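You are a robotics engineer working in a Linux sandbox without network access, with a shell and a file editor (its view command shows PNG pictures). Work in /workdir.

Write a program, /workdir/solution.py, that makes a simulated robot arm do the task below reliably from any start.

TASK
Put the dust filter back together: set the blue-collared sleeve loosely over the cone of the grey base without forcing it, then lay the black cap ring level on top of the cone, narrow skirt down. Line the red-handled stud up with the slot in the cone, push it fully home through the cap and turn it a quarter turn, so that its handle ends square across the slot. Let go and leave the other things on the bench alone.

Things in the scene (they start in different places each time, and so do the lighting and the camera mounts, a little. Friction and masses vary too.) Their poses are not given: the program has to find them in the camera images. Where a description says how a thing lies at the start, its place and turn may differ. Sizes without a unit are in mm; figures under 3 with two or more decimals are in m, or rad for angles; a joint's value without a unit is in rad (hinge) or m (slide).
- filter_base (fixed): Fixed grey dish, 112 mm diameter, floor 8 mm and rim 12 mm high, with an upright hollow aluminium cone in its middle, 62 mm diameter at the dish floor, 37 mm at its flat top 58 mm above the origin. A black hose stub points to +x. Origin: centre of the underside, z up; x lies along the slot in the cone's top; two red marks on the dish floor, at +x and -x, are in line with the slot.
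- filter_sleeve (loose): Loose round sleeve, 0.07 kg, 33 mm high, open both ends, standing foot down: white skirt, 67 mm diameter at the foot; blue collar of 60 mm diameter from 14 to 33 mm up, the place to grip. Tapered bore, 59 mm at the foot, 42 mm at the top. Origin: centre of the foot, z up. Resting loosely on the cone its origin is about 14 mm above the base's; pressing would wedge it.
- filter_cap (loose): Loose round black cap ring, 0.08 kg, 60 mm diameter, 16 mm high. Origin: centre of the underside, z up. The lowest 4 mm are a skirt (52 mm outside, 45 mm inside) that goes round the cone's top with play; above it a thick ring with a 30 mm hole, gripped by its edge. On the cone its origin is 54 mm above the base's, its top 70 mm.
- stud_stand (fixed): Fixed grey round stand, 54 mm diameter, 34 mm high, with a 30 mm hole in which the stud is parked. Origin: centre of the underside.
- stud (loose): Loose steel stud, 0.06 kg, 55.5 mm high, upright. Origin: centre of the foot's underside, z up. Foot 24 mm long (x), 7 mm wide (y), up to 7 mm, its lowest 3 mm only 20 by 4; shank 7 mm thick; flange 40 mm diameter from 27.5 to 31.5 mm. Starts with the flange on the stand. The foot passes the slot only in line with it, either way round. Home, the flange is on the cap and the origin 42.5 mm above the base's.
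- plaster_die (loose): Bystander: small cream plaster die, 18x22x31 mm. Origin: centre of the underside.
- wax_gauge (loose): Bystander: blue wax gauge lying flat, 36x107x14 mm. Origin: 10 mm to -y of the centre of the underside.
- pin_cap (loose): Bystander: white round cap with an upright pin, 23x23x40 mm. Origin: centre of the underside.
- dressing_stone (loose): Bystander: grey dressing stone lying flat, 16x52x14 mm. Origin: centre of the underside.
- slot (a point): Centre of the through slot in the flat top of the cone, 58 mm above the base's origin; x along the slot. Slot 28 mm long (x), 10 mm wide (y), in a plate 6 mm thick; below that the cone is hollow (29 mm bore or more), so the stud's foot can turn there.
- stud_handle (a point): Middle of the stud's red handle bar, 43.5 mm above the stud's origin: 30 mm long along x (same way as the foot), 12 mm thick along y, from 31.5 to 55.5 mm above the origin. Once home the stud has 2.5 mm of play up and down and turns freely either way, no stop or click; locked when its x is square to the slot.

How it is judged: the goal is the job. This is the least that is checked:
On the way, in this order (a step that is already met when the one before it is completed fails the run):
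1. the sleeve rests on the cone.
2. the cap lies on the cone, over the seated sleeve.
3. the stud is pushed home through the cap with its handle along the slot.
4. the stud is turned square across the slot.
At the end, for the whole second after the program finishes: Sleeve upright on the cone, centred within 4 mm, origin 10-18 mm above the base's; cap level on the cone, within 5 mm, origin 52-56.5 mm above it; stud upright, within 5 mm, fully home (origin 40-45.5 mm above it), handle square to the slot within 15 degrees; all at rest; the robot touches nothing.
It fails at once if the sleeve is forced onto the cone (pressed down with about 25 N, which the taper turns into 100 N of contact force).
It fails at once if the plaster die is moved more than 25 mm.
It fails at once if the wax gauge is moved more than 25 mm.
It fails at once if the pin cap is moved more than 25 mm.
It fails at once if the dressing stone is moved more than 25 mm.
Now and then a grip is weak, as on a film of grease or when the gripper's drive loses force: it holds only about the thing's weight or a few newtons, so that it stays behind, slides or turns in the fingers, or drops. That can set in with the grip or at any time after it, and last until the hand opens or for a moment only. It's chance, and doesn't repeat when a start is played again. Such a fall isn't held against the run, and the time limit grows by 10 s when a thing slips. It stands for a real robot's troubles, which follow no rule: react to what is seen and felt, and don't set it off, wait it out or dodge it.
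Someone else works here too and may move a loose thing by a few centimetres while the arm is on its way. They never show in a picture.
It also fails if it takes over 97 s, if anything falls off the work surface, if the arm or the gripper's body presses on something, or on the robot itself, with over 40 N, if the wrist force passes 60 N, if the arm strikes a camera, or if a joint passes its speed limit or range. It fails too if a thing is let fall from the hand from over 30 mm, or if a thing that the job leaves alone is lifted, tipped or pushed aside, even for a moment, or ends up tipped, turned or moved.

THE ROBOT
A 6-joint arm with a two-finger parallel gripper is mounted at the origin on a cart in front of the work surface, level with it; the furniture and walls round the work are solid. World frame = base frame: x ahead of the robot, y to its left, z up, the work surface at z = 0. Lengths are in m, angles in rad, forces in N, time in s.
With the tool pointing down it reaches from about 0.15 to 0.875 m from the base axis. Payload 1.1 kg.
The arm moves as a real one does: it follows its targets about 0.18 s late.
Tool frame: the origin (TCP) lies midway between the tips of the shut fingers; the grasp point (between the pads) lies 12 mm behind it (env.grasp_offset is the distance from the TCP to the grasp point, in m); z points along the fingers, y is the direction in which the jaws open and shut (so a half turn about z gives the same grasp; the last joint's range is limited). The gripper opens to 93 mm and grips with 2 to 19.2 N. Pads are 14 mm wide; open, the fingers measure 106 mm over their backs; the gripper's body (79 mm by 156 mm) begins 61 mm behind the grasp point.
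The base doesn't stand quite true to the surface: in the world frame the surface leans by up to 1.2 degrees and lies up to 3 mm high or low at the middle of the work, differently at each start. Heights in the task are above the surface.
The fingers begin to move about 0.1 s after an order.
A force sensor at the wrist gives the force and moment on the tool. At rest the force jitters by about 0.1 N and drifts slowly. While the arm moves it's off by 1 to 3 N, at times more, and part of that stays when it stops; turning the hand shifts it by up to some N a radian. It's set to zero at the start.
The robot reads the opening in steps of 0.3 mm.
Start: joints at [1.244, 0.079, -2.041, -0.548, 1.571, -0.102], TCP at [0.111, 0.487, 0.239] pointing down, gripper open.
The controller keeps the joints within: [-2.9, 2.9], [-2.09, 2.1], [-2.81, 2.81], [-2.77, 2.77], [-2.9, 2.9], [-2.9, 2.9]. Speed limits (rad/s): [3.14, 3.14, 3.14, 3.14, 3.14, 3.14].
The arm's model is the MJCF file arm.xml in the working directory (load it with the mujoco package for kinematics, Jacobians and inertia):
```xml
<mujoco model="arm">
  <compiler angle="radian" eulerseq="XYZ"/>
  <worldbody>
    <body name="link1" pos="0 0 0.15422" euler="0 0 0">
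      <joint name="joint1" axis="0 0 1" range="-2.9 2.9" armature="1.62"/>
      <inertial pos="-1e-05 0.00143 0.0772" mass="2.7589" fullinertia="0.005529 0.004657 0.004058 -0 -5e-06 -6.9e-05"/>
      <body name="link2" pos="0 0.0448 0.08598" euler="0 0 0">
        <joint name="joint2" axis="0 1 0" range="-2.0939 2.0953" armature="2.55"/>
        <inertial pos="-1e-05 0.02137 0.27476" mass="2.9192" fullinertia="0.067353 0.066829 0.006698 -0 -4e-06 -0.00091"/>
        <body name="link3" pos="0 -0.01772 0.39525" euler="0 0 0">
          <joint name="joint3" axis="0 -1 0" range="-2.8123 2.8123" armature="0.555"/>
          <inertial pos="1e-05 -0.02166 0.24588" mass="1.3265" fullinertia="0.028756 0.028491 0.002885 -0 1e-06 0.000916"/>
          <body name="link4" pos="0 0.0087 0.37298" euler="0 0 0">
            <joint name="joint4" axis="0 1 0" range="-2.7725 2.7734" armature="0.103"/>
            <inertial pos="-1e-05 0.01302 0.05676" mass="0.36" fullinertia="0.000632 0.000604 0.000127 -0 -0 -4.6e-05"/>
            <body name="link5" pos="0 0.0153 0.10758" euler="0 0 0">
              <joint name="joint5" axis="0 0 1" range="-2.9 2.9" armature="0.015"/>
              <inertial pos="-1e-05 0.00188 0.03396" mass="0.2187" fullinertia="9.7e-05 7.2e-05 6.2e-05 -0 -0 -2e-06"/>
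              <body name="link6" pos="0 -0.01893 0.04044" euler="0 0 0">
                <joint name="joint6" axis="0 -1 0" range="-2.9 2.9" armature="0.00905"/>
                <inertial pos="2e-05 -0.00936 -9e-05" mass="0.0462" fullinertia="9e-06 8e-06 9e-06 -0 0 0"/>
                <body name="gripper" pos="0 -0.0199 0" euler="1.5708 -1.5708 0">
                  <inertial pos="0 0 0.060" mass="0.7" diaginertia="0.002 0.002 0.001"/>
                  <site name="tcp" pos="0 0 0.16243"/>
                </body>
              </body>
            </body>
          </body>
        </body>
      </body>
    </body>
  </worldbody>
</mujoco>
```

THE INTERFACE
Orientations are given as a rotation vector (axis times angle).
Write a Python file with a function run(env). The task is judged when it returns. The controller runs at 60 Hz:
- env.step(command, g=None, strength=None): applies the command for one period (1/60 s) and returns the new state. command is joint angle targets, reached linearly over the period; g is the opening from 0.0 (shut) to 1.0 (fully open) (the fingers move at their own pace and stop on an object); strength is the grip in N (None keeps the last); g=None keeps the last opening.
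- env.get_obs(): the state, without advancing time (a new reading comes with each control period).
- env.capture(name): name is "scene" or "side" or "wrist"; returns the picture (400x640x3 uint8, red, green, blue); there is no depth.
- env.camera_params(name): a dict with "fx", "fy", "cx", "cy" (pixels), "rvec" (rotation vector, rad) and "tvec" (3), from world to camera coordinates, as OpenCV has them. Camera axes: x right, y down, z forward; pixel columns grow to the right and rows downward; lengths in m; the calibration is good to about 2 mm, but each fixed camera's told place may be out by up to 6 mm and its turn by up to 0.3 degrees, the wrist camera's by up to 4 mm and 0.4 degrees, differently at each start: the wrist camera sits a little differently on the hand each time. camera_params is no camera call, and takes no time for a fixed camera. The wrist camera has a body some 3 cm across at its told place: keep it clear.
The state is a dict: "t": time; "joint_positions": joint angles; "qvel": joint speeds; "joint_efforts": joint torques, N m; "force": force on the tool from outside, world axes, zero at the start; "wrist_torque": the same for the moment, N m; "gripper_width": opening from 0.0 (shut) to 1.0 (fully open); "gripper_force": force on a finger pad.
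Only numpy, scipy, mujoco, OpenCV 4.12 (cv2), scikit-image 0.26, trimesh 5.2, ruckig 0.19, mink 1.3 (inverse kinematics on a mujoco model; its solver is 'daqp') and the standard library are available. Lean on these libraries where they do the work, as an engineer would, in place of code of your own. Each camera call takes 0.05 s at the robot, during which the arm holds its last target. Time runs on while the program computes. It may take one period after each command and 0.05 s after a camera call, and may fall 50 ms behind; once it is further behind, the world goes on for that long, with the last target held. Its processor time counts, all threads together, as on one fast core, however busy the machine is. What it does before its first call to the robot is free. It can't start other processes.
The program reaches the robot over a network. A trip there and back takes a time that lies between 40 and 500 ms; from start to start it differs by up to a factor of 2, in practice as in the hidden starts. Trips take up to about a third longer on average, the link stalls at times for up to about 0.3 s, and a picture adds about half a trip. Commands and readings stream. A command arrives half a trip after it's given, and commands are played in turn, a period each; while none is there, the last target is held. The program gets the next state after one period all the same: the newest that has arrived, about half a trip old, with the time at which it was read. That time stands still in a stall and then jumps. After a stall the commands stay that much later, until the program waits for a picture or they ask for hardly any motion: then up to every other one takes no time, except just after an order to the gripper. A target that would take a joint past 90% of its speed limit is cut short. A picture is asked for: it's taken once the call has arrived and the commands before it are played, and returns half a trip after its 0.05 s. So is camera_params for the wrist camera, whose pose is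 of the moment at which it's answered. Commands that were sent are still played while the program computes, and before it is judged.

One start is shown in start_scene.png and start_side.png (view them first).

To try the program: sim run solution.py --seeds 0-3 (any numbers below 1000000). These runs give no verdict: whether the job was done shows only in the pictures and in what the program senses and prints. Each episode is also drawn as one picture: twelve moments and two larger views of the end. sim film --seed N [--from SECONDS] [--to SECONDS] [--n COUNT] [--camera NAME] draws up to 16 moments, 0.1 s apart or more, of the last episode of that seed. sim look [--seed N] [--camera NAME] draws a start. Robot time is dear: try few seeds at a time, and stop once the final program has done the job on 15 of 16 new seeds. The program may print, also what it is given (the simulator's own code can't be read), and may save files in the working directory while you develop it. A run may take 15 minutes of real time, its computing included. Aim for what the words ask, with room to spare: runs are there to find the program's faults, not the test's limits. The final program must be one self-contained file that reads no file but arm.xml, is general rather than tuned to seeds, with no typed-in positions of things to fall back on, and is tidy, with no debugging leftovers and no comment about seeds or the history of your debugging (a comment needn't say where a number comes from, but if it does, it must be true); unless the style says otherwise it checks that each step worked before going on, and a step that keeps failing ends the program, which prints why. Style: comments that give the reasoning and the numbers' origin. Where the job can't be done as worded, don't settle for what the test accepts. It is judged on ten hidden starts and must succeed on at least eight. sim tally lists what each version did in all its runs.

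View /workdir/start_scene.png

View /workdir/start_side.png

```bash
cd /workdir; ls -la; cat arm.xml; sim --help; sim run --help; sim look --help; sim film --help; nproc; python --version
```

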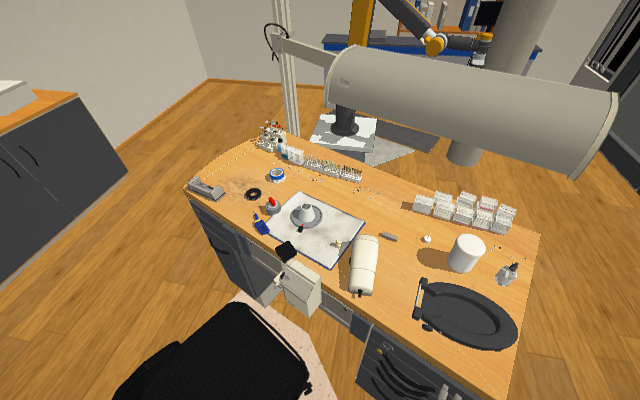

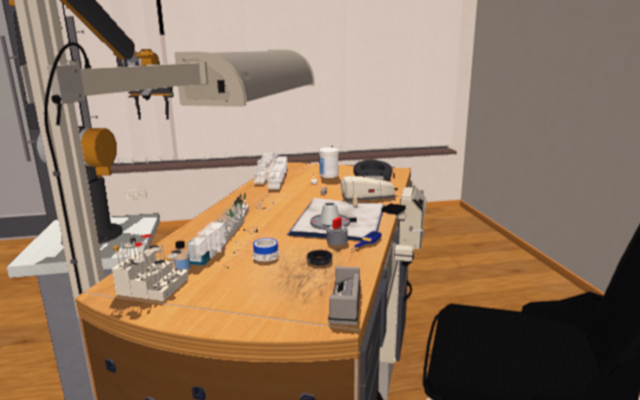

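```text
total 712
drwxr-xr-x  3 agent agent   4096 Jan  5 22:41 .
drwxr-xr-x 23 root  root    4096 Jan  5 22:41 ..
-rw-r--r--  1 agent agent   2072 Jan  1  1970 arm.xml
drwxr-xr-x  2 agent agent   4096 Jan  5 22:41 pics
-rw-r--r--  1 agent agent 399296 Jan  1  1970 start_scene.png
-rw-r--r--  1 agent agent 308494 Jan  1  1970 start_side.png
<mujoco model="arm">
  <compiler angle="radian" eulerseq="XYZ"/>
  <worldbody>
    <body name="link1" pos="0 0 0.15422" euler="0 0 0">
      <joint name="joint1" axis="0 0 1" range="-2.9 2.9" armature="1.62"/>
      <inertial pos="-1e-05 0.00143 0.0772" mass="2.7589" fullinertia="0.005529 0.004657 0.004058 -0 -5e-06 -6.9e-05"/>
      <body name="link2" pos="0 0.0448 0.08598" euler="0 0 0">
        <joint name="joint2" axis="0 1 0" range="-2.0939 2.0953" armature="2.55"/>
        <inertial pos="-1e-05 0.02137 0.27476" mass="2.9192" fullinertia="0.067353 0.066829 0.006698 -0 -4e-06 -0.00091"/>
        <body name="link3" pos="0 -0.01772 0.39525" euler="0 0 0">
          <joint name="joint3" axis="0 -1 0" range="-2.8123 2.8123" armature="0.555"/>
          <inertial pos="1e-05 -0.02166 0.24588" mass="1.3265" fullinertia="0.028756 0.028491 0.002885 -0 1e-06 0.000916"/>
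          <body name="link4" pos="0 0.0087 0.37298" euler="0 0 0">
            <joint name="joint4" axis="0 1 0" range="-2.7725 2.7734" armature="0.103"/>
            <inertial pos="-1e-05 0.01302 0.05676" mass="0.36" fullinertia="0.000632 0.000604 0.000127 -0 -0 -4.6e-05"/>
            <body name="link5" pos="0 0.0153 0.10758" euler="0 0 0">
              <joint name="joint5" axis="0 0 1" range="-2.9 2.9" armature="0.015"/>
              <inertial pos="-1e-05 0.00188 0.03396" mass="0.2187" fullinertia="9.7e-05 7.2e-05 6.2e-05 -0 -0 -2e-06"/>
              <body name="link6" pos="0 -0.01893 0.04044" euler="0 0 0">
                <joint name="joint6" axis="0 -1 0" range="-2.9 2.9" armature="0.00905"/>
                <inertial pos="2e-05 -0.00936 -9e-05" mass="0.0462" fullinertia="9e-06 8e-06 9e-06 -0 0 0"/>
                <body name="gripper" pos="0 -0.0199 0" euler="1.5708 -1.5708 0">
                  <inertial pos="0 0 0.060" mass="0.7" diaginertia="0.002 0.002 0.001"/>
                  <site name="tcp" pos="0 0 0.16243"/>
                </body>
              </body>
            </body>
          </body>
        </body>
      </body>
    </body>
  </worldbody>
</mujoco>usage: sim [-h] {run,look,film,tally} ...

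positional arguments:
  {run,look,film,tally}

options:
  -h, --help            show this help message and exit
usage: sim run [-h] [--seeds SEEDS] [--film] program

positional arguments:
  program

options:
  -h, --help     show this help message and exit
  --seeds SEEDS
  --film
usage: sim look [-h] [--seed SEED] [--camera CAMERA]

options:
  -h, --help       show this help message and exit
  --seed SEED
  --camera CAMERA
usage: sim film [-h] [--seed SEED] [--from START] [--to STOP] [--n N]
                [--camera CAMERA]

options:
  -h, --help       show this help message and exit
  --seed SEED
  --from START
  --to STOP
  --n N
  --camera CAMERA
4
Python 3.13.15
```

```bash
cd /workdir; for s in 0 1 2 3; do sim look --seed $s; done; sim look --seed 0 --camera wrist; ls pics; sim tally
```

```text
picture: /workdir/pics/look_1.png
picture: /workdir/pics/look_2.png
picture: /workdir/pics/look_3.png
picture: /workdir/pics/look_4.png
picture: /workdir/pics/look_5.png
look_1.png
look_2.png
look_3.png
look_4.png
look_5.png
no runs yet
```

View /workdir/pics/look_1.png

View /workdir/pics/look_2.png

View /workdir/pics/look_5.png

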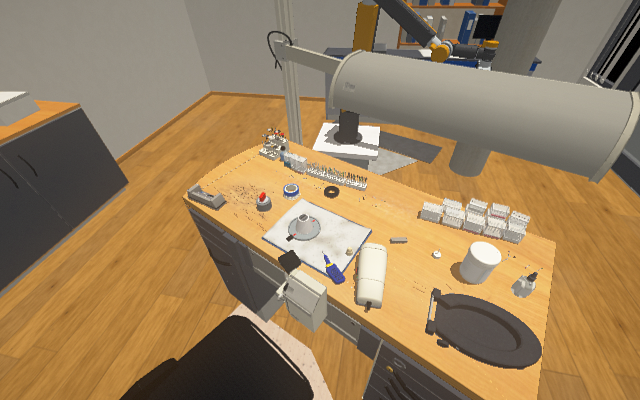

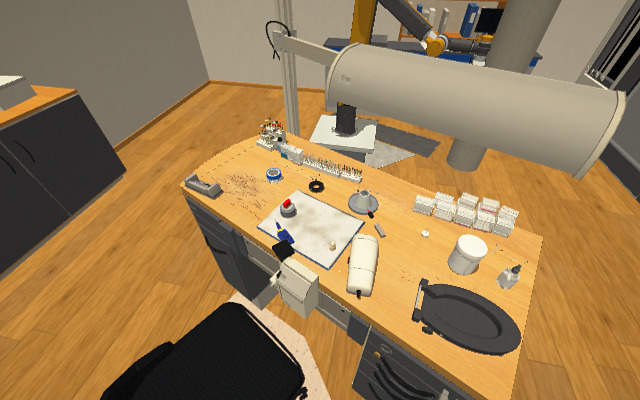

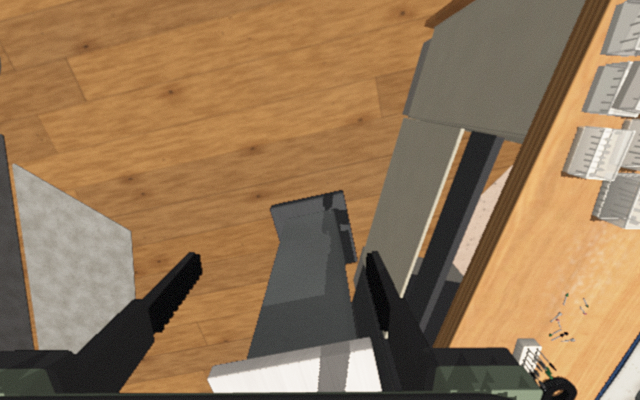

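```bash
cd /workdir; mkdir -p d; cat > probe.py <<'E'
import numpy as np, cv2, pickle, time, os
def run(env):
    o=env.get_obs(); print(o, env.grasp_offset, [a for a in dir(env) if not a.startswith('_')])
    D={}
    for n in ['scene','side','wrist']:
        im=env.capture(n); print(n,env.get_obs()['t']); p=env.camera_params(n); print(n,p,env.get_obs()['t'])
        D[n]=(im,p)
    D['obs']=env.get_obs()
    k=len([f for f in os.listdir('d') if f.startswith('p')])
    pickle.dump(D,open('d/p%d.pkl'%int(abs(D['scene'][1]['tvec'][0])*1e6),'wb'))
E
sim run probe.py --seeds 0-3; ls d pics
```

```text
seed 0: ran (1.93 s)
  peaks (forces smoothed over 0.04 s; joint_speed as a share of its limit): {'wrist_N': 0.02, 'joint_speed': 0.0}
  printed:
    {'t': 0.0, 'joint_positions': array([ 1.2436998 ,  0.07925885, -2.04169395, -0.54762503,  1.57080588,
           -0.10230296]), 'qvel': array([ 4.94087503e-04,  6.23500066e-05, -5.85932649e-04,  2.12554086e-04,
           -7.49379881e-04,  6.72224171e-05]), 'joint_efforts': array([-6.49497493e-03, -1.00237905e+01,  8.45560975e+00, -1.66305348e+00,
           -6.69782534e-03,  4.06744814e-03]), 'force': array([0., 0., 0.]), 'wrist_torque': array([-3.71193880e-05, -5.22281648e-04,  3.15933600e-04]), 'gripper_force': 0.0, 'gripper_width': 0.9988079896907216} 0.0115 ['IKError', 'camera_params', 'capture', 'get_obs', 'grasp_offset', 'step']
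    scene 0.1417
    scene {'fx': 266.9818702550527, 'fy': 266.9818702550527, 'cx': 321.4052746324098, 'cy': 201.28909902849375, 'rvec': array([ 1.57551855,  1.91919022, -0.85210131]), 'tvec': array([ 0.13057546, -0.3249219 ,  1.39326822])} 0.1417
    side 0.325
    side {'fx': 468.4952290300075, 'fy': 468.4952290300075, 'cx': 318.5475811528157, 'cy': 199.27831561710084, 'rvec': array([ 1.84973911, -0.16825168,  0.09042904]), 'tvec': array([-0.58044208,  0.1043741 ,  1.25636662])} 0.325
    wrist 0.5083
    wrist {'fx': 281.33053329764084, 'fy': 281.33053329764084, 'cx': 322.1836977110258, 'cy': 197.2724947353145, 'rvec': array([-2.80447549,  0.31592565,  0.05169285]), 'tvec': array([-0.02370159,  0.4324269 ,  0.54356464])} 0.5917
seed 1: ran (1.95 s)
  peaks (forces smoothed over 0.04 s; joint_speed as a share of its limit): {'wrist_N': 0.02, 'joint_speed': 0.0}
  printed:
    {'t': 0.0, 'joint_positions': array([ 1.24371085,  0.07924931, -2.04053832, -0.54761867,  1.57081423,
           -0.10229937]), 'qvel': array([-1.64137401e-04,  1.56592996e-04, -2.79275456e-04, -8.14806103e-05,
            6.70802032e-04,  5.69169766e-04]), 'joint_efforts': array([-1.64317893e-01, -9.82044330e+00,  9.57108114e+00, -1.67352355e+00,
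           -2.60745700e-03,  9.37414099e-03]), 'force': array([0., 0., 0.]), 'wrist_torque': array([0.00605354, 0.00403546, 0.00228104]), 'gripper_force': 0.0, 'gripper_width': 0.9988079896907216} 0.0115 ['IKError', 'camera_params', 'capture', 'get_obs', 'grasp_offset', 'step']
    scene 0.1417
    scene {'fx': 266.9818702550527, 'fy': 266.9818702550527, 'cx': 321.4052746324098, 'cy': 201.28909902849375, 'rvec': array([ 1.56659327,  1.94343793, -0.83863896]), 'tvec': array([ 0.12316436, -0.37502888,  1.40239802])} 0.1417
    side 0.3333
    side {'fx': 468.4952290300075, 'fy': 468.4952290300075, 'cx': 318.5475811528157, 'cy': 199.27831561710084, 'rvec': array([ 1.89879036, -0.15990188,  0.07486689]), 'tvec': array([-0.58480876,  0.08331209,  1.26768426])} 0.3333
    wrist 0.5167
    wrist {'fx': 281.33053329764084, 'fy': 281.33053329764084, 'cx': 322.1836977110258, 'cy': 197.2724947353145, 'rvec': array([-2.80564481,  0.31606993,  0.05135803]), 'tvec': array([-0.0237735 ,  0.43315355,  0.5437668 ])} 0.6083
seed 2: ran (1.87 s)
  peaks (forces smoothed over 0.04 s; joint_speed as a share of its limit): {'wrist_N': 0.01, 'joint_speed': 0.0}
  printed:
    {'t': 0.0, 'joint_positions': array([ 1.24370074,  0.07926276, -2.04169309, -0.54763014,  1.57080255,
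           -0.10229858]), 'qvel': array([-0.00039455, -0.00020452,  0.00039955,  0.00039956,  0.00027996,
           -0.0005277 ]), 'joint_efforts': array([ 3.06639987e-02, -1.00965995e+01,  8.43675057e+00, -1.65993974e+00,
           -4.05339922e-03, -7.34635284e-03]), 'force': array([0., 0., 0.]), 'wrist_torque': array([-9.29287269e-05,  8.79447293e-04,  6.63185445e-04]), 'gripper_force': 0.0, 'gripper_width': 0.9988079896907216} 0.0115 ['IKError', 'camera_params', 'capture', 'get_obs', 'grasp_offset', 'step']
    scene 0.1333
    scene {'fx': 266.9818702550527, 'fy': 266.9818702550527, 'cx': 321.4052746324098, 'cy': 201.28909902849375, 'rvec': array([ 1.54985062,  1.97070593, -0.81342925]), 'tvec': array([ 0.15215033, -0.35290295,  1.38153473])} 0.1333
    side 0.3
    side {'fx': 468.4952290300075, 'fy': 468.4952290300075, 'cx': 318.5475811528157, 'cy': 199.27831561710084, 'rvec': array([ 1.84670326, -0.1523486 ,  0.09230127]), 'tvec': array([-0.5935375 ,  0.11429724,  1.26139597])} 0.3
    wrist 0.4583
    wrist {'fx': 281.33053329764084, 'fy': 281.33053329764084, 'cx': 322.1836977110258, 'cy': 197.2724947353145, 'rvec': array([-2.80447924,  0.31592972,  0.05168975]), 'tvec': array([-0.02370146,  0.43243183,  0.54356178])} 0.5417
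seed 3: ran (1.98 s)
  peaks (forces smoothed over 0.04 s; joint_speed as a share of its limit): {'wrist_N': 0.02, 'joint_speed': 0.0}
  printed:
    {'t': 0.0, 'joint_positions': array([ 1.24368879,  0.07926153, -2.0416942 , -0.54762897,  1.5707929 ,
           -0.10230003]), 'qvel': array([-2.71644347e-04,  3.42298483e-04,  1.51064897e-05, -8.87031356e-05,
            1.74220374e-04,  7.27827638e-05]), 'joint_efforts': array([ 1.95200790e-01, -1.00793368e+01,  8.44409552e+00, -1.64943867e+00,
            1.19701919e-02, -1.27741668e-03]), 'force': array([0., 0., 0.]), 'wrist_torque': array([-0.00476562,  0.00074643,  0.00363295]), 'gripper_force': 0.0, 'gripper_width': 0.9988079896907216} 0.0115 ['IKError', 'camera_params', 'capture', 'get_obs', 'grasp_offset', 'step']
    scene 0.1417
    scene {'fx': 266.9818702550527, 'fy': 266.9818702550527, 'cx': 321.4052746324098, 'cy': 201.28909902849375, 'rvec': array([ 1.57141694,  1.95560142, -0.81066769]), 'tvec': array([ 0.11695187, -0.3513009 ,  1.39133676])} 0.1417
    side 0.3417
    side {'fx': 468.4952290300075, 'fy': 468.4952290300075, 'cx': 318.5475811528157, 'cy': 199.27831561710084, 'rvec': array([ 1.87678185, -0.11486025,  0.15065501]), 'tvec': array([-0.59410268,  0.04814492,  1.25502505])} 0.3417
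    wrist 0.5417
    wrist {'fx': 281.33053329764084, 'fy': 281.33053329764084, 'cx': 322.1836977110258, 'cy': 197.2724947353145, 'rvec': array([-2.80447459,  0.31594656,  0.05167423]), 'tvec': array([-0.02370827,  0.43243003,  0.54356373])} 0.6333
4 run
d:
p116951.pkl
p123164.pkl
p130575.pkl
p152150.pkl

pics:
look_1.png
look_2.png
look_3.png
look_4.png
look_5.png
```

```bash
cd /workdir; cat > lib.py <<'E'
import numpy as np, cv2, pickle, mujoco, glob
from scipy.spatial.transform import Rotation as Rot
np.set_printoptions(precision=4,suppress=True,linewidth=150)
m=mujoco.MjModel.from_xml_path('arm.xml'); d=mujoco.MjData(m)
def fk(q):
    d.qpos[:]=q; mujoco.mj_kinematics(m,d); return d.site_xpos[0].copy(), d.site_xmat[0].reshape(3,3).copy()
def cam(p):
    R=Rot.from_rotvec(p['rvec']).as_matrix(); return -R.T@p['tvec'], R.T, np.array([[p['fx'],0,p['cx']],[0,p['fy'],p['cy']],[0,0,1]])
def ortho(im,p,z=0,x=(0.15,0.9),y=(-0.6,0.6),res=0.001):
    c,R,K=cam(p)
    X,Y=np.meshgrid(np.arange(x[1],x[0],-res),np.arange(y[1],y[0],-res),indexing='ij')
    P=(np.stack([X,Y,X*0+z],-1)-c)@R@K.T
    return cv2.remap(im,(P[...,0]/P[...,2]).astype('f4'),(P[...,1]/P[...,2]).astype('f4'),cv2.INTER_CUBIC)
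def save(n,im): cv2.imwrite(n,im[...,::-1])
E
python - <<'E'
from lib import *
o=[]
for f in sorted(glob.glob('d/p*.pkl')):
    D=pickle.load(open(f,'rb'))
    for n in ['scene','side']: print(n,cam(D[n][1])[0])
    p,R=fk(D['obs']['joint_positions']); c,Rc,K=cam(D['wrist'][1])
    print(p,R,R.T@(c-p),R.T@Rc,sep='\n')
    o.append(ortho(*D['scene'],res=0.0015))
save('o.png',np.vstack([np.hstack(o[:2]),np.hstack(o[2:])]))
D=pickle.load(open('d/p130575.pkl','rb'))
save('a.png',cv2.resize(D['scene'][0],None,fx=2.5,fy=2.5,interpolation=cv2.INTER_CUBIC))
save('b.png',cv2.resize(D['side'][0],None,fx=2.5,fy=2.5,interpolation=cv2.INTER_CUBIC))
E
```

View /workdir/o.png

View /workdir/a.png

View /workdir/b.png

```text
scene [1.241  0.1344 0.7176]
side [ 0.3831 -1.2566  0.4523]
[0.1112 0.4868 0.2376]
[[ 0.2229  0.9748 -0.0008]
 [ 0.9748 -0.2229 -0.0024]
 [-0.0025 -0.0003 -1.    ]]
[ 0.0821  0.0237 -0.142 ]
[[ 0.0004 -0.9497 -0.3131]
 [ 1.      0.0004  0.    ]
 [ 0.0001 -0.3131  0.9497]]
scene [1.2778 0.1462 0.6844]
side [ 0.4181 -1.2459  0.4784]
[0.1114 0.4873 0.2381]
[[ 0.2229  0.9748 -0.0004]
 [ 0.9748 -0.2229 -0.0013]
 [-0.0013 -0.0002 -1.    ]]
[ 0.0821  0.0237 -0.142 ]
[[ 0.0004 -0.9497 -0.3131]
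 [ 1.      0.0004  0.    ]
 [ 0.0001 -0.3131  0.9497]]
scene [1.2504 0.1193 0.6971]
side [ 0.3927 -1.2564  0.4398]
[0.1112 0.4868 0.2376]
[[ 0.2229  0.9748 -0.0008]
 [ 0.9748 -0.2229 -0.0024]
 [-0.0025 -0.0003 -1.    ]]
[ 0.0821  0.0237 -0.142 ]
[[ 0.0004 -0.9497 -0.3131]
 [ 1.      0.0004  0.    ]
 [ 0.0001 -0.3131  0.9497]]
scene [1.243  0.117  0.7053]
side [ 0.4136 -1.2579  0.4507]
[0.1112 0.4868 0.2376]
[[ 0.2229  0.9748 -0.0008]
 [ 0.9748 -0.2229 -0.0024]
 [-0.0025 -0.0003 -1.    ]]
[ 0.0821  0.0237 -0.142 ]
[[ 0.0004 -0.9497 -0.3131]
 [ 1.      0.0004  0.    ]
 [ 0.0001 -0.3131  0.9497]]
```

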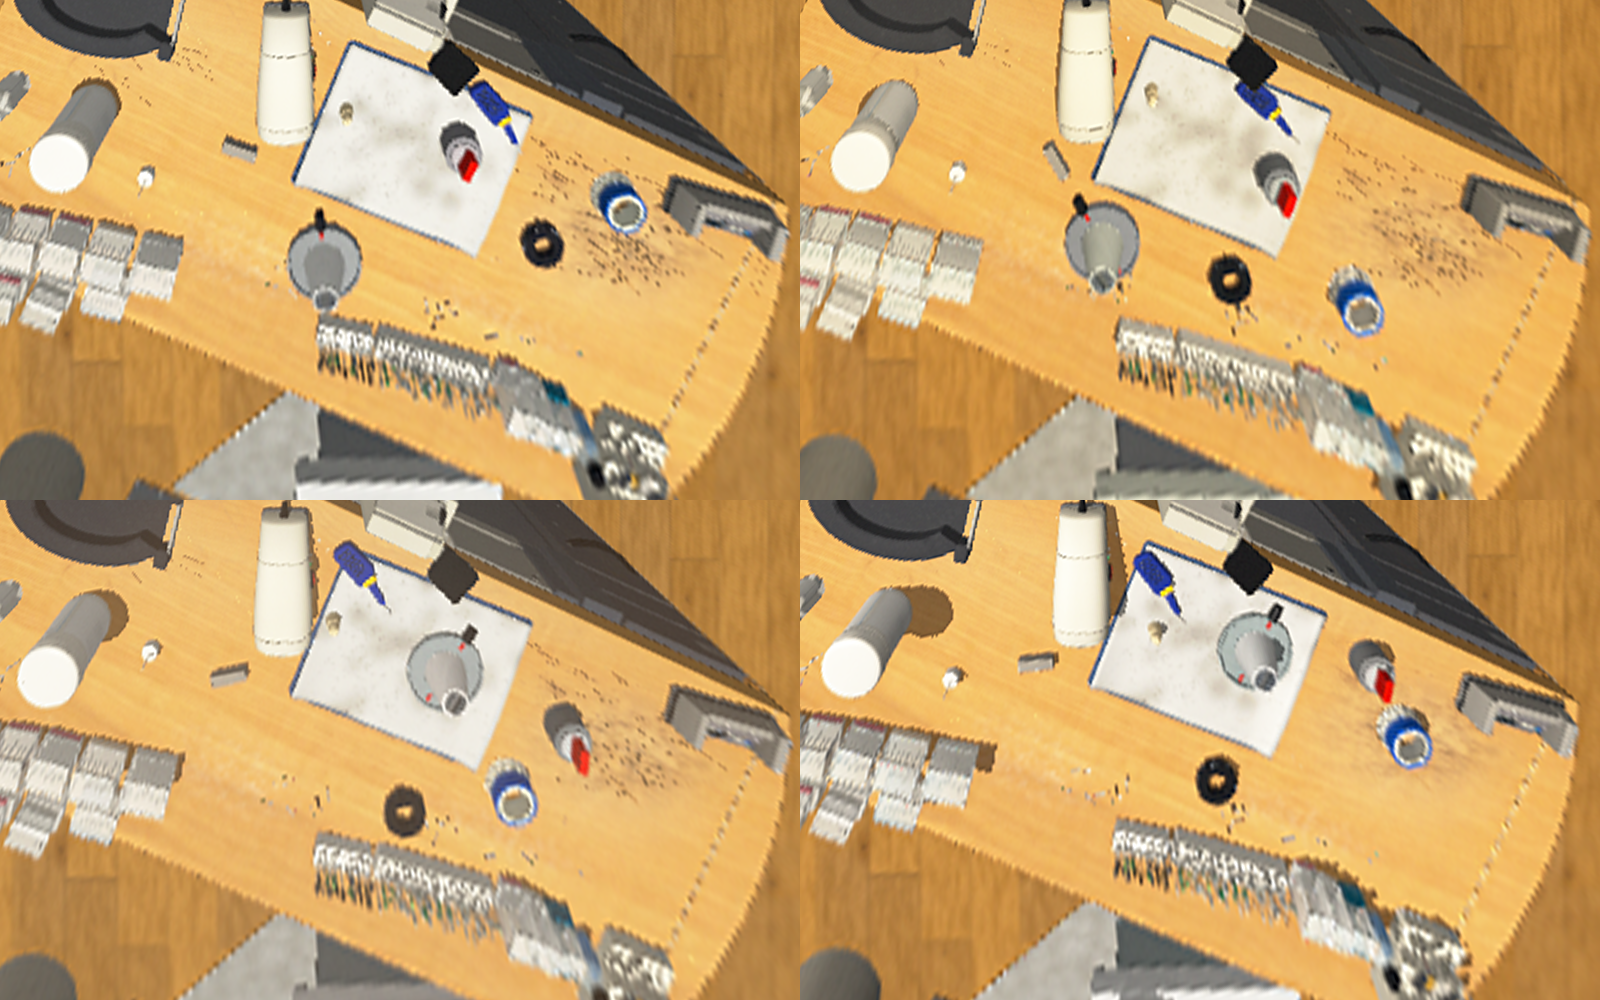

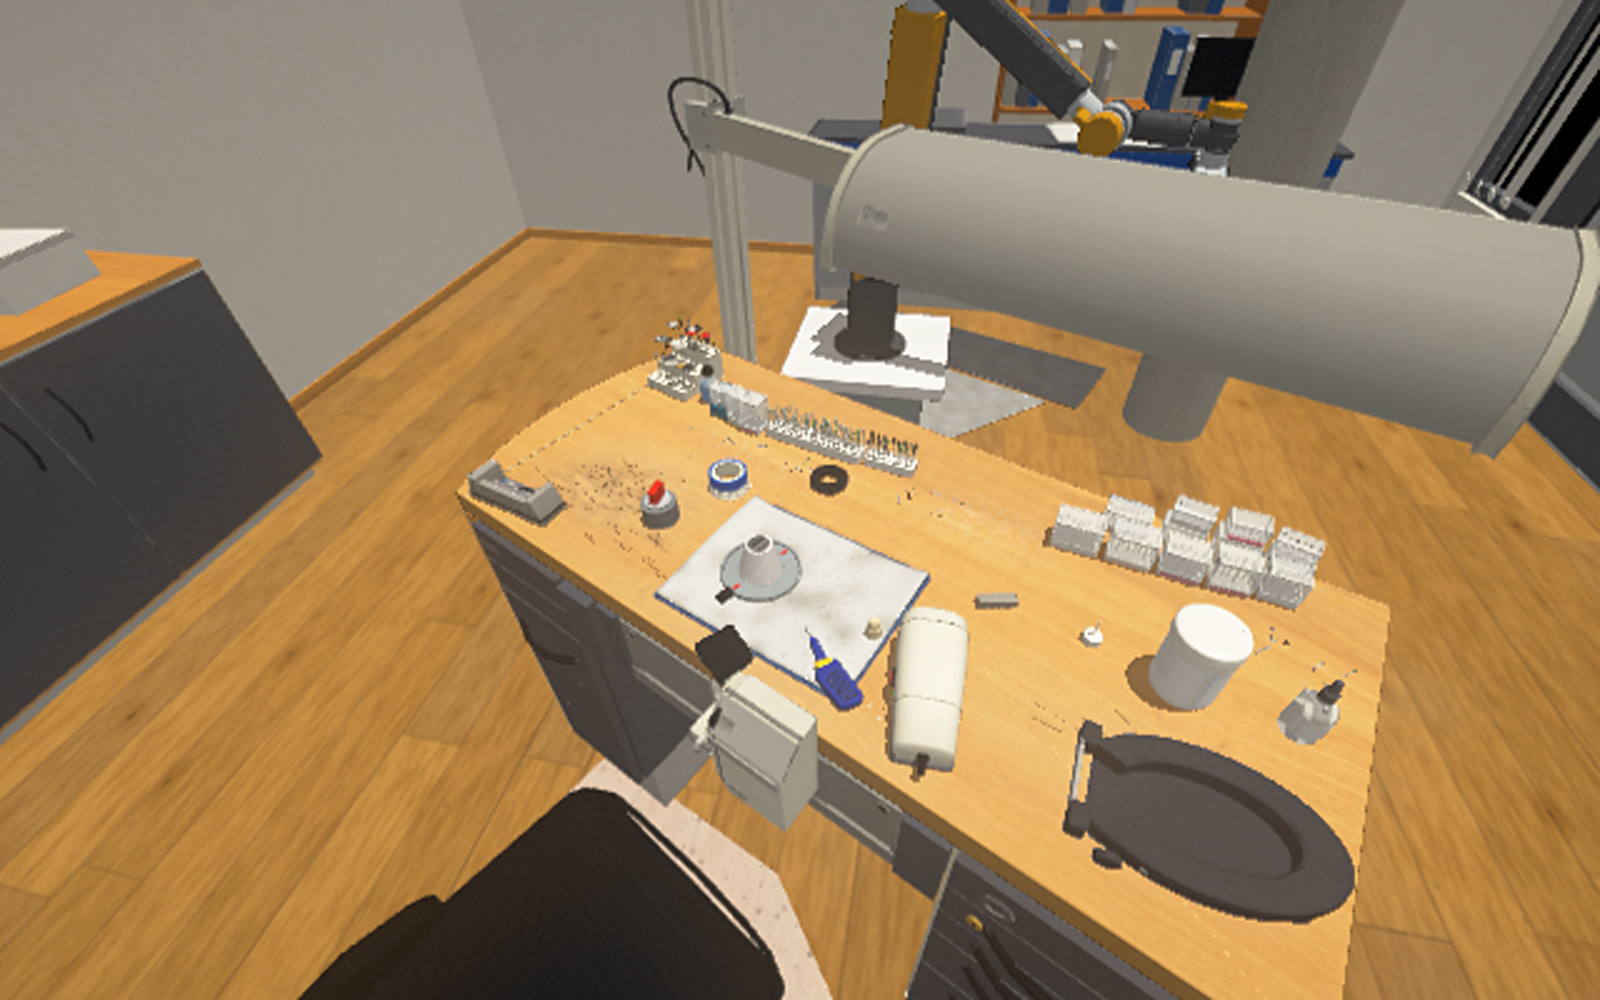

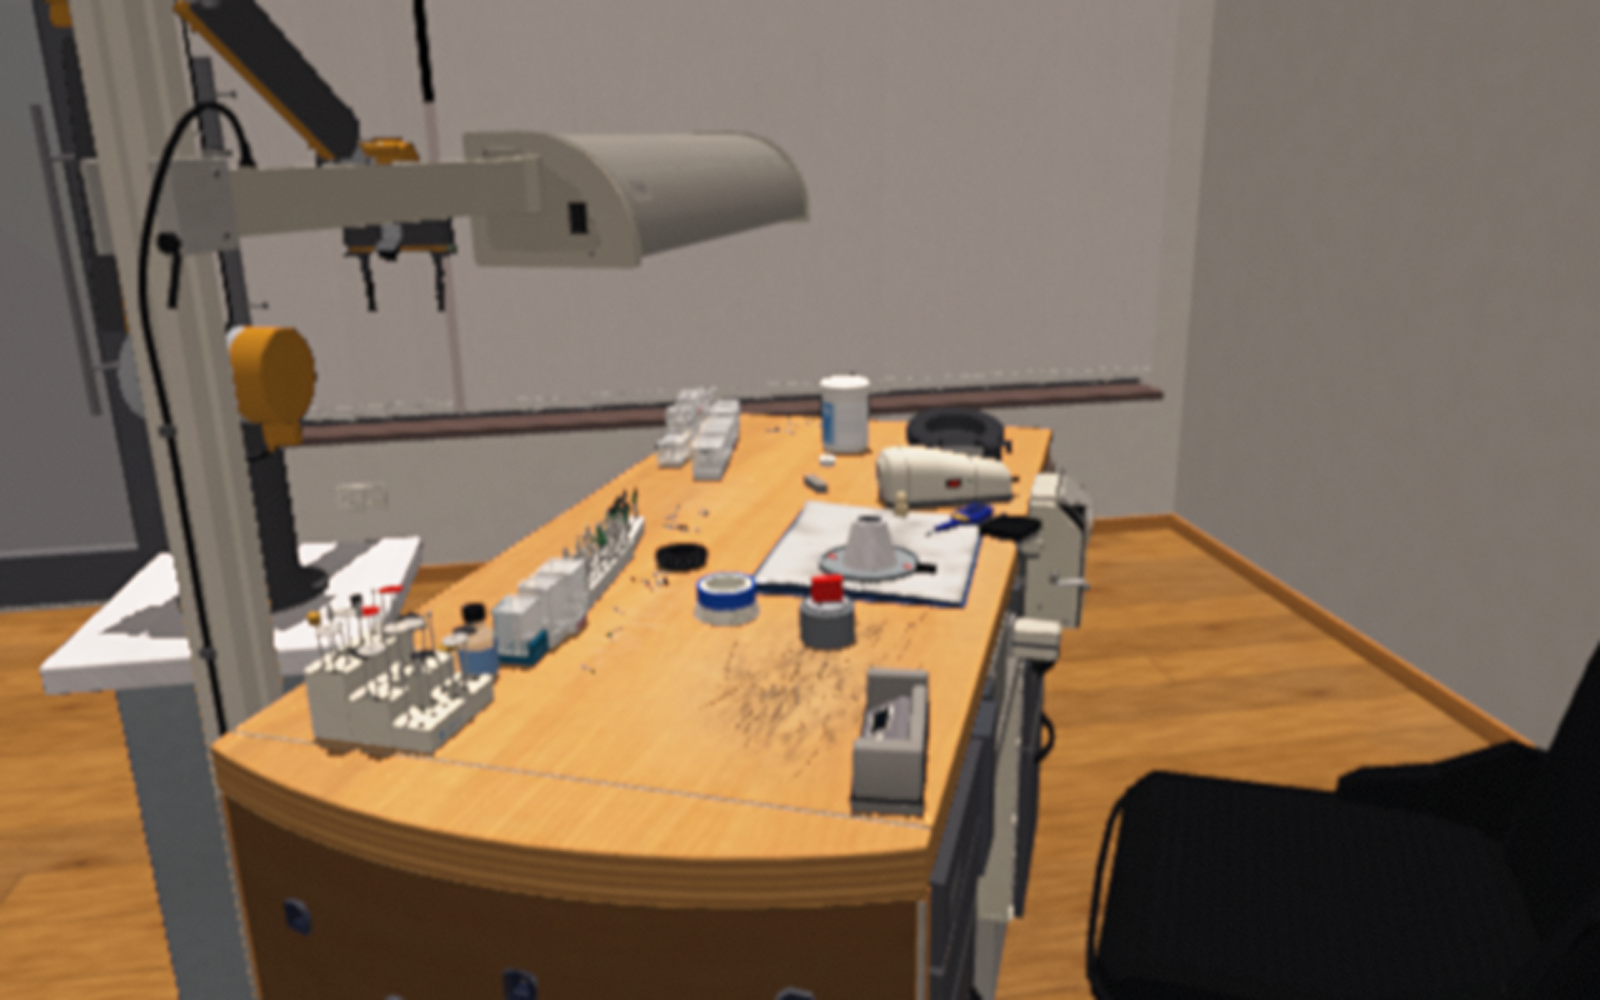

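```bash
cd /workdir; python - <<'E'
from lib import *
D=pickle.load(open('d/p130575.pkl','rb'))
def tri(a,b):
    A=0;B=0;L=[]
    for n,u in (('scene',a),('side',b)):
        c,R,K=cam(D[n][1]); r=R@np.linalg.solve(K,[(u[0]+.5)/2.5-.5,(u[1]+.5)/2.5-.5,1]); r/=np.linalg.norm(r)
        M=np.eye(3)-np.outer(r,r);A=A+M;B=B+M@c;L.append((M,c))
    p=np.linalg.solve(A,B); return p,np.linalg.norm(L[0][0]@(p-L[0][1]))
for n,a,b in [('front bottom -y',(826,268),(638,265)),('back top -y',(905,126),(465,133)),('front bottom +y',(1485,455),(808,218)),('bracket top',(705,108),(228,160)),('bracket bot',(708,150),(232,250)),('post',(735,355),(250,705)),('post up',(708,10),(130,30)),('cone top',(758,542),(869,520)),('handle',(657,487),(827,578)),('black pad',(724,650),(1012,524)),('motor nose',(920,770),(1015,479))]: print(n,*tri(a,b))
def ik(p,yaw,q):
    from scipy.optimize import least_squares
    Rt=Rot.from_euler('z',yaw).as_matrix()@np.diag([1,-1,-1])
    return least_squares(lambda q:np.r_[fk(q)[0]-p,Rot.from_matrix(fk(q)[1]@Rt.T).as_rotvec()],q).x
q0=D['obs']['joint_positions']; fk(q0);print(d.xpos)
for p in [(.45,0,.02),(.68,-.1,.02),(.68,-.1,.15),(.6,-.33,.1)]:
    q=ik(p,0,np.r_[0,q0[1:]]);print(p,q);fk(q);print(d.xpos[2:])
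E
```

```text
front bottom -y [ 0.4252 -0.0194  0.3398] 0.005255133499670817
back top -y [0.2595 0.0555 0.472 ] 0.00197431373521508
front bottom +y [0.7095 0.5887 0.348 ] 0.003190138550811813
bracket top [ 0.1144 -0.2672  0.4501] 0.0034056670833887983
bracket bot [ 0.1074 -0.2714  0.3856] 0.0059344245452116594
post [ 0.0647 -0.267  -0.0068] 0.001475877607129224
post up [ 0.0591 -0.2657  0.556 ] 0.015994696928647037
cone top [ 0.6547 -0.0669  0.0597] 0.004280483573141132
handle [ 0.5757 -0.2382  0.0609] 0.004324934964135491
black pad [ 0.817  -0.0678  0.0422] 0.0037512064887358894
motor nose [0.9069 0.1703 0.0232] 0.0018284309283908787
[[ 0.      0.      0.    ]
 [ 0.      0.      0.1542]
 [-0.0424  0.0144  0.2402]
 [-0.0156  0.0383  0.6342]
 [ 0.0783  0.3422  0.4392]
 [ 0.0984  0.449   0.4389]
 [ 0.1114  0.4873  0.4199]
 [ 0.1114  0.4872  0.4   ]]
(0.45, 0, 0.02) [-0.1138  0.5315 -2.3421 -1.3028  1.5708 -0.1138]
[[0.0051 0.0445 0.2402]
 [0.2021 0.0042 0.5809]
 [0.3012 0.0016 0.2213]
 [0.4098 0.0046 0.2213]
 [0.45   0.     0.2023]
 [0.45   0.     0.1824]]
(0.68, -0.1, 0.02) [-0.2204  0.8397 -1.5918 -0.8607  1.5708 -0.2204]
[[ 0.0098  0.0437  0.2402]
 [ 0.2931 -0.0379  0.5041]
 [ 0.5322 -0.0826  0.2213]
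 [ 0.6405 -0.0912  0.2213]
 [ 0.68   -0.1     0.2023]
 [ 0.68   -0.1     0.1824]]
(0.68, -0.1, 0.15) [-0.2204  0.6198 -1.5512 -0.6002  1.5708 -0.2204]
[[ 0.0098  0.0437  0.2402]
 [ 0.23   -0.0238  0.5619]
 [ 0.5322 -0.0826  0.3513]
 [ 0.6405 -0.0912  0.3513]
 [ 0.68   -0.1     0.3323]
 [ 0.68   -0.1     0.3124]]
(0.6, -0.33, 0.1) [-0.5775  0.6918 -1.5897 -0.7107  1.5708 -0.5775]
[[ 0.0245  0.0375  0.2402]
 [ 0.226  -0.115   0.5446]
 [ 0.4676 -0.262   0.3013]
 [ 0.5661 -0.3079  0.3013]
 [ 0.6    -0.33    0.2823]
 [ 0.6    -0.33    0.2624]]
```

```bash
cd /workdir; cat > probe2.py <<'E'
import numpy as np, cv2, pickle, mujoco
from scipy.spatial.transform import Rotation as Rot
np.set_printoptions(precision=3,suppress=True,linewidth=150)
m=mujoco.MjModel.from_xml_path('arm.xml'); d=mujoco.MjData(m)
def fk(q):
    d.qpos[:]=q; mujoco.mj_kinematics(m,d); return d.site_xpos[0].copy(), d.site_xmat[0].reshape(3,3).copy()
def ik(p,Rt,q):
    q=q.copy();J=np.zeros((6,6))
    for i in range(4):
        a,R=fk(q); mujoco.mj_comPos(m,d); mujoco.mj_jacSite(m,d,J[:3],J[3:],0)
        q+=np.linalg.solve(J,np.r_[p-a,Rot.from_matrix(Rt@R.T).as_rotvec()])
    return q
def run(env):
    o=env.get_obs(); S={'q':o['joint_positions'],'c':np.array([0.4993,1.346,0.238])}; L=[]
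    def go(c,T,guard=False):
        c0=S['c'];n=int(T*60);f0=env.get_obs()['force'];mx=0
        for i in range(1,n+1):
            s=i/n; s=s*s*(3-2*s) if not guard else s
            r,a,z=S['c']=c0+(np.array(c)-c0)*s
            S['q']=ik(np.array([r*np.cos(a),r*np.sin(a),z]),Rot.from_euler('z',a).as_matrix()@np.diag([1,-1,-1]),S['q'])
            o=env.step(S['q']); f=np.linalg.norm(o['force']-f0);mx=max(mx,f)
            if guard and f>5:
                print('contact',o['t'],fk(o['joint_positions'])[0],o['force']-f0); go(c0,1.0); return True
        for i in range(25): o=env.step(S['q'])
        print('reached',c,o['t'],mx,o['joint_positions']-S['q'])
        L.append({n:(env.capture(n),env.camera_params(n)) for n in ['scene','side','wrist']})
    go((.5,1.2,.56),2); go((.5,.9,.56),1); go((.5,.9,.43),1)
    go((.5,.6,.43),7,True)
    r,a,z=S['c']; go((r,a,.56),1.2); go((.36,-.3,.56),2.5); go((.36,-.3,.42),1.2)
    go((.26,-.3,.42),5,True)
    pickle.dump(L,open('d/lamp.pkl','wb'))
E
sim run probe2.py --seeds 0; ls pics
```

```text
seed 0: stopped at 27.52 s: the force at the wrist passed 60 N (27.52 s)
  peaks (forces smoothed over 0.04 s; joint_speed as a share of its limit): {'wrist_N': 60.3, 'joint_speed': 0.21}
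  printed:
    reached (0.5, 1.2, 0.56) 2.375 1.8116737867980028 [ 0.    -0.001 -0.002 -0.001  0.     0.   ]
    reached (0.5, 0.9, 0.56) 4.4333 1.507350850992674 [ 0.001 -0.     0.     0.     0.     0.   ]
    reached (0.5, 0.9, 0.43) 6.4917 1.6549320748720358 [ 0.     0.     0.002  0.001  0.    -0.   ]
    reached (0.5, 0.6, 0.43) 14.55 1.1065842669658088 [ 0. -0.  0. -0. -0.  0.]
    reached (np.float64(0.5), np.float64(0.6), 0.56) 16.8083 1.3664029209378614 [ 0.    -0.001 -0.002 -0.001  0.    -0.   ]
    reached (0.36, -0.3, 0.56) 20.3667 1.8821164827786117 [ 0.001  0.     0.    -0.     0.     0.   ]
    reached (0.36, -0.3, 0.42) 22.625 1.620924075954226 [-0.     0.     0.001  0.001  0.     0.   ]
    contact 27.1333 [ 0.278 -0.086  0.42 ] [29.357 -7.04  -8.425]
seed 0 drawn, picture: /workdir/pics/film_5_0.png
1 run
film_5_0.png
look_1.png
look_2.png
look_3.png
look_4.png
look_5.png
```

View /workdir/pics/film_5_0.png

```bash
cd /workdir; ls d; sim film --seed 0 --from 12 --to 14.6 --n 4 --camera side;  sim film --seed 0 --from 4.4 --to 27.4 --n 12 --camera wrist; sim film --seed 0 --from 12 --to 14.6 --n 4 --camera scene
```

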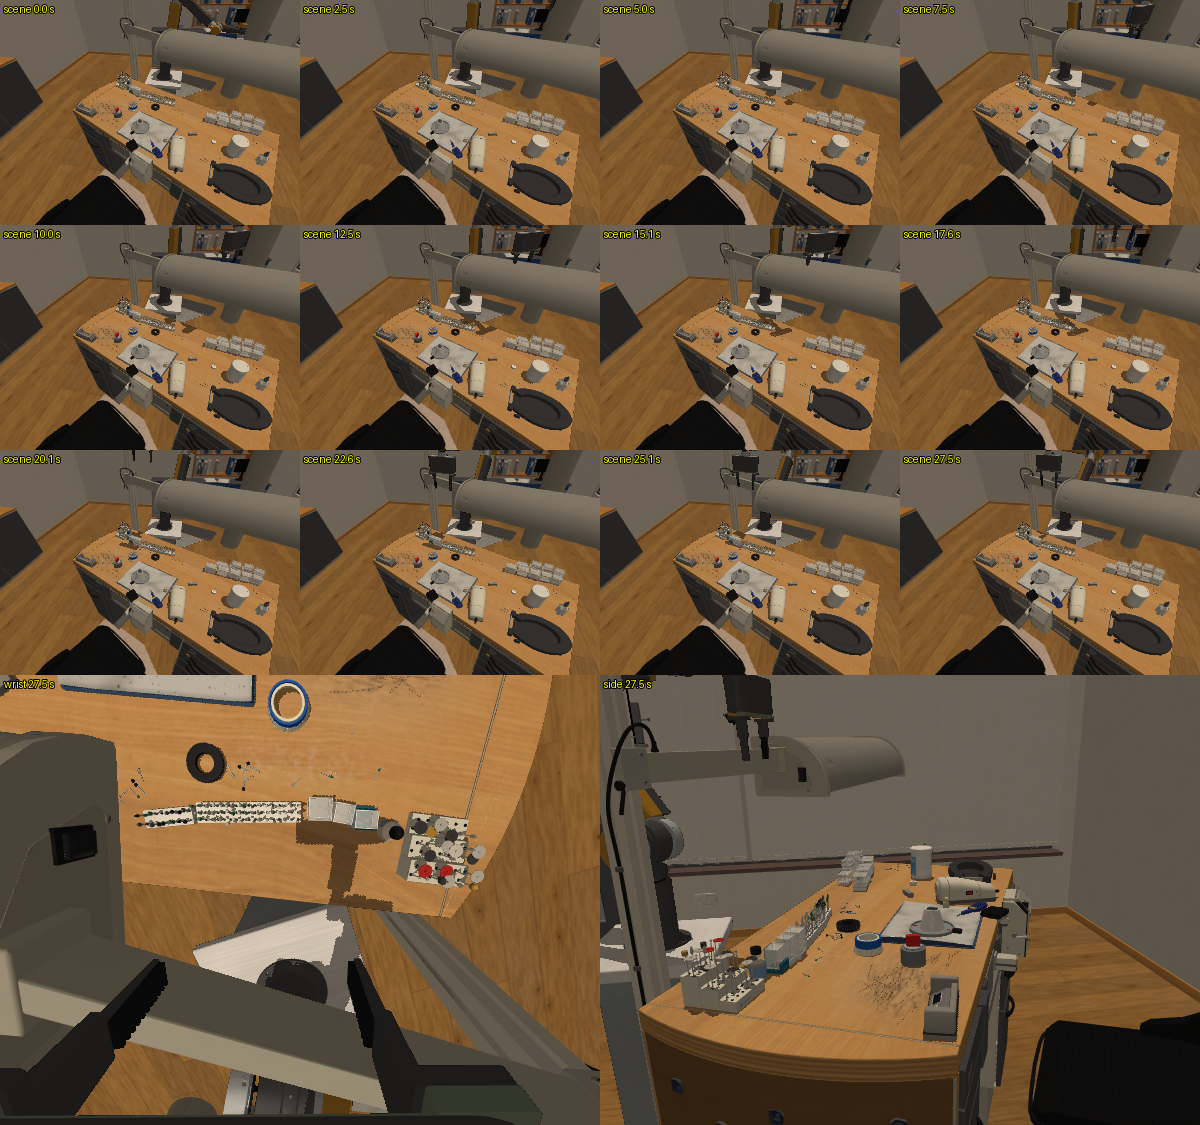

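```text
p116951.pkl
p123164.pkl
p130575.pkl
p152150.pkl
picture: /workdir/pics/part_0_0.png
picture: /workdir/pics/part_1_0.png
picture: /workdir/pics/part_2_0.png
```

View /workdir/pics/part_0_0.png

View /workdir/pics/part_1_0.png

View /workdir/pics/part_2_0.png

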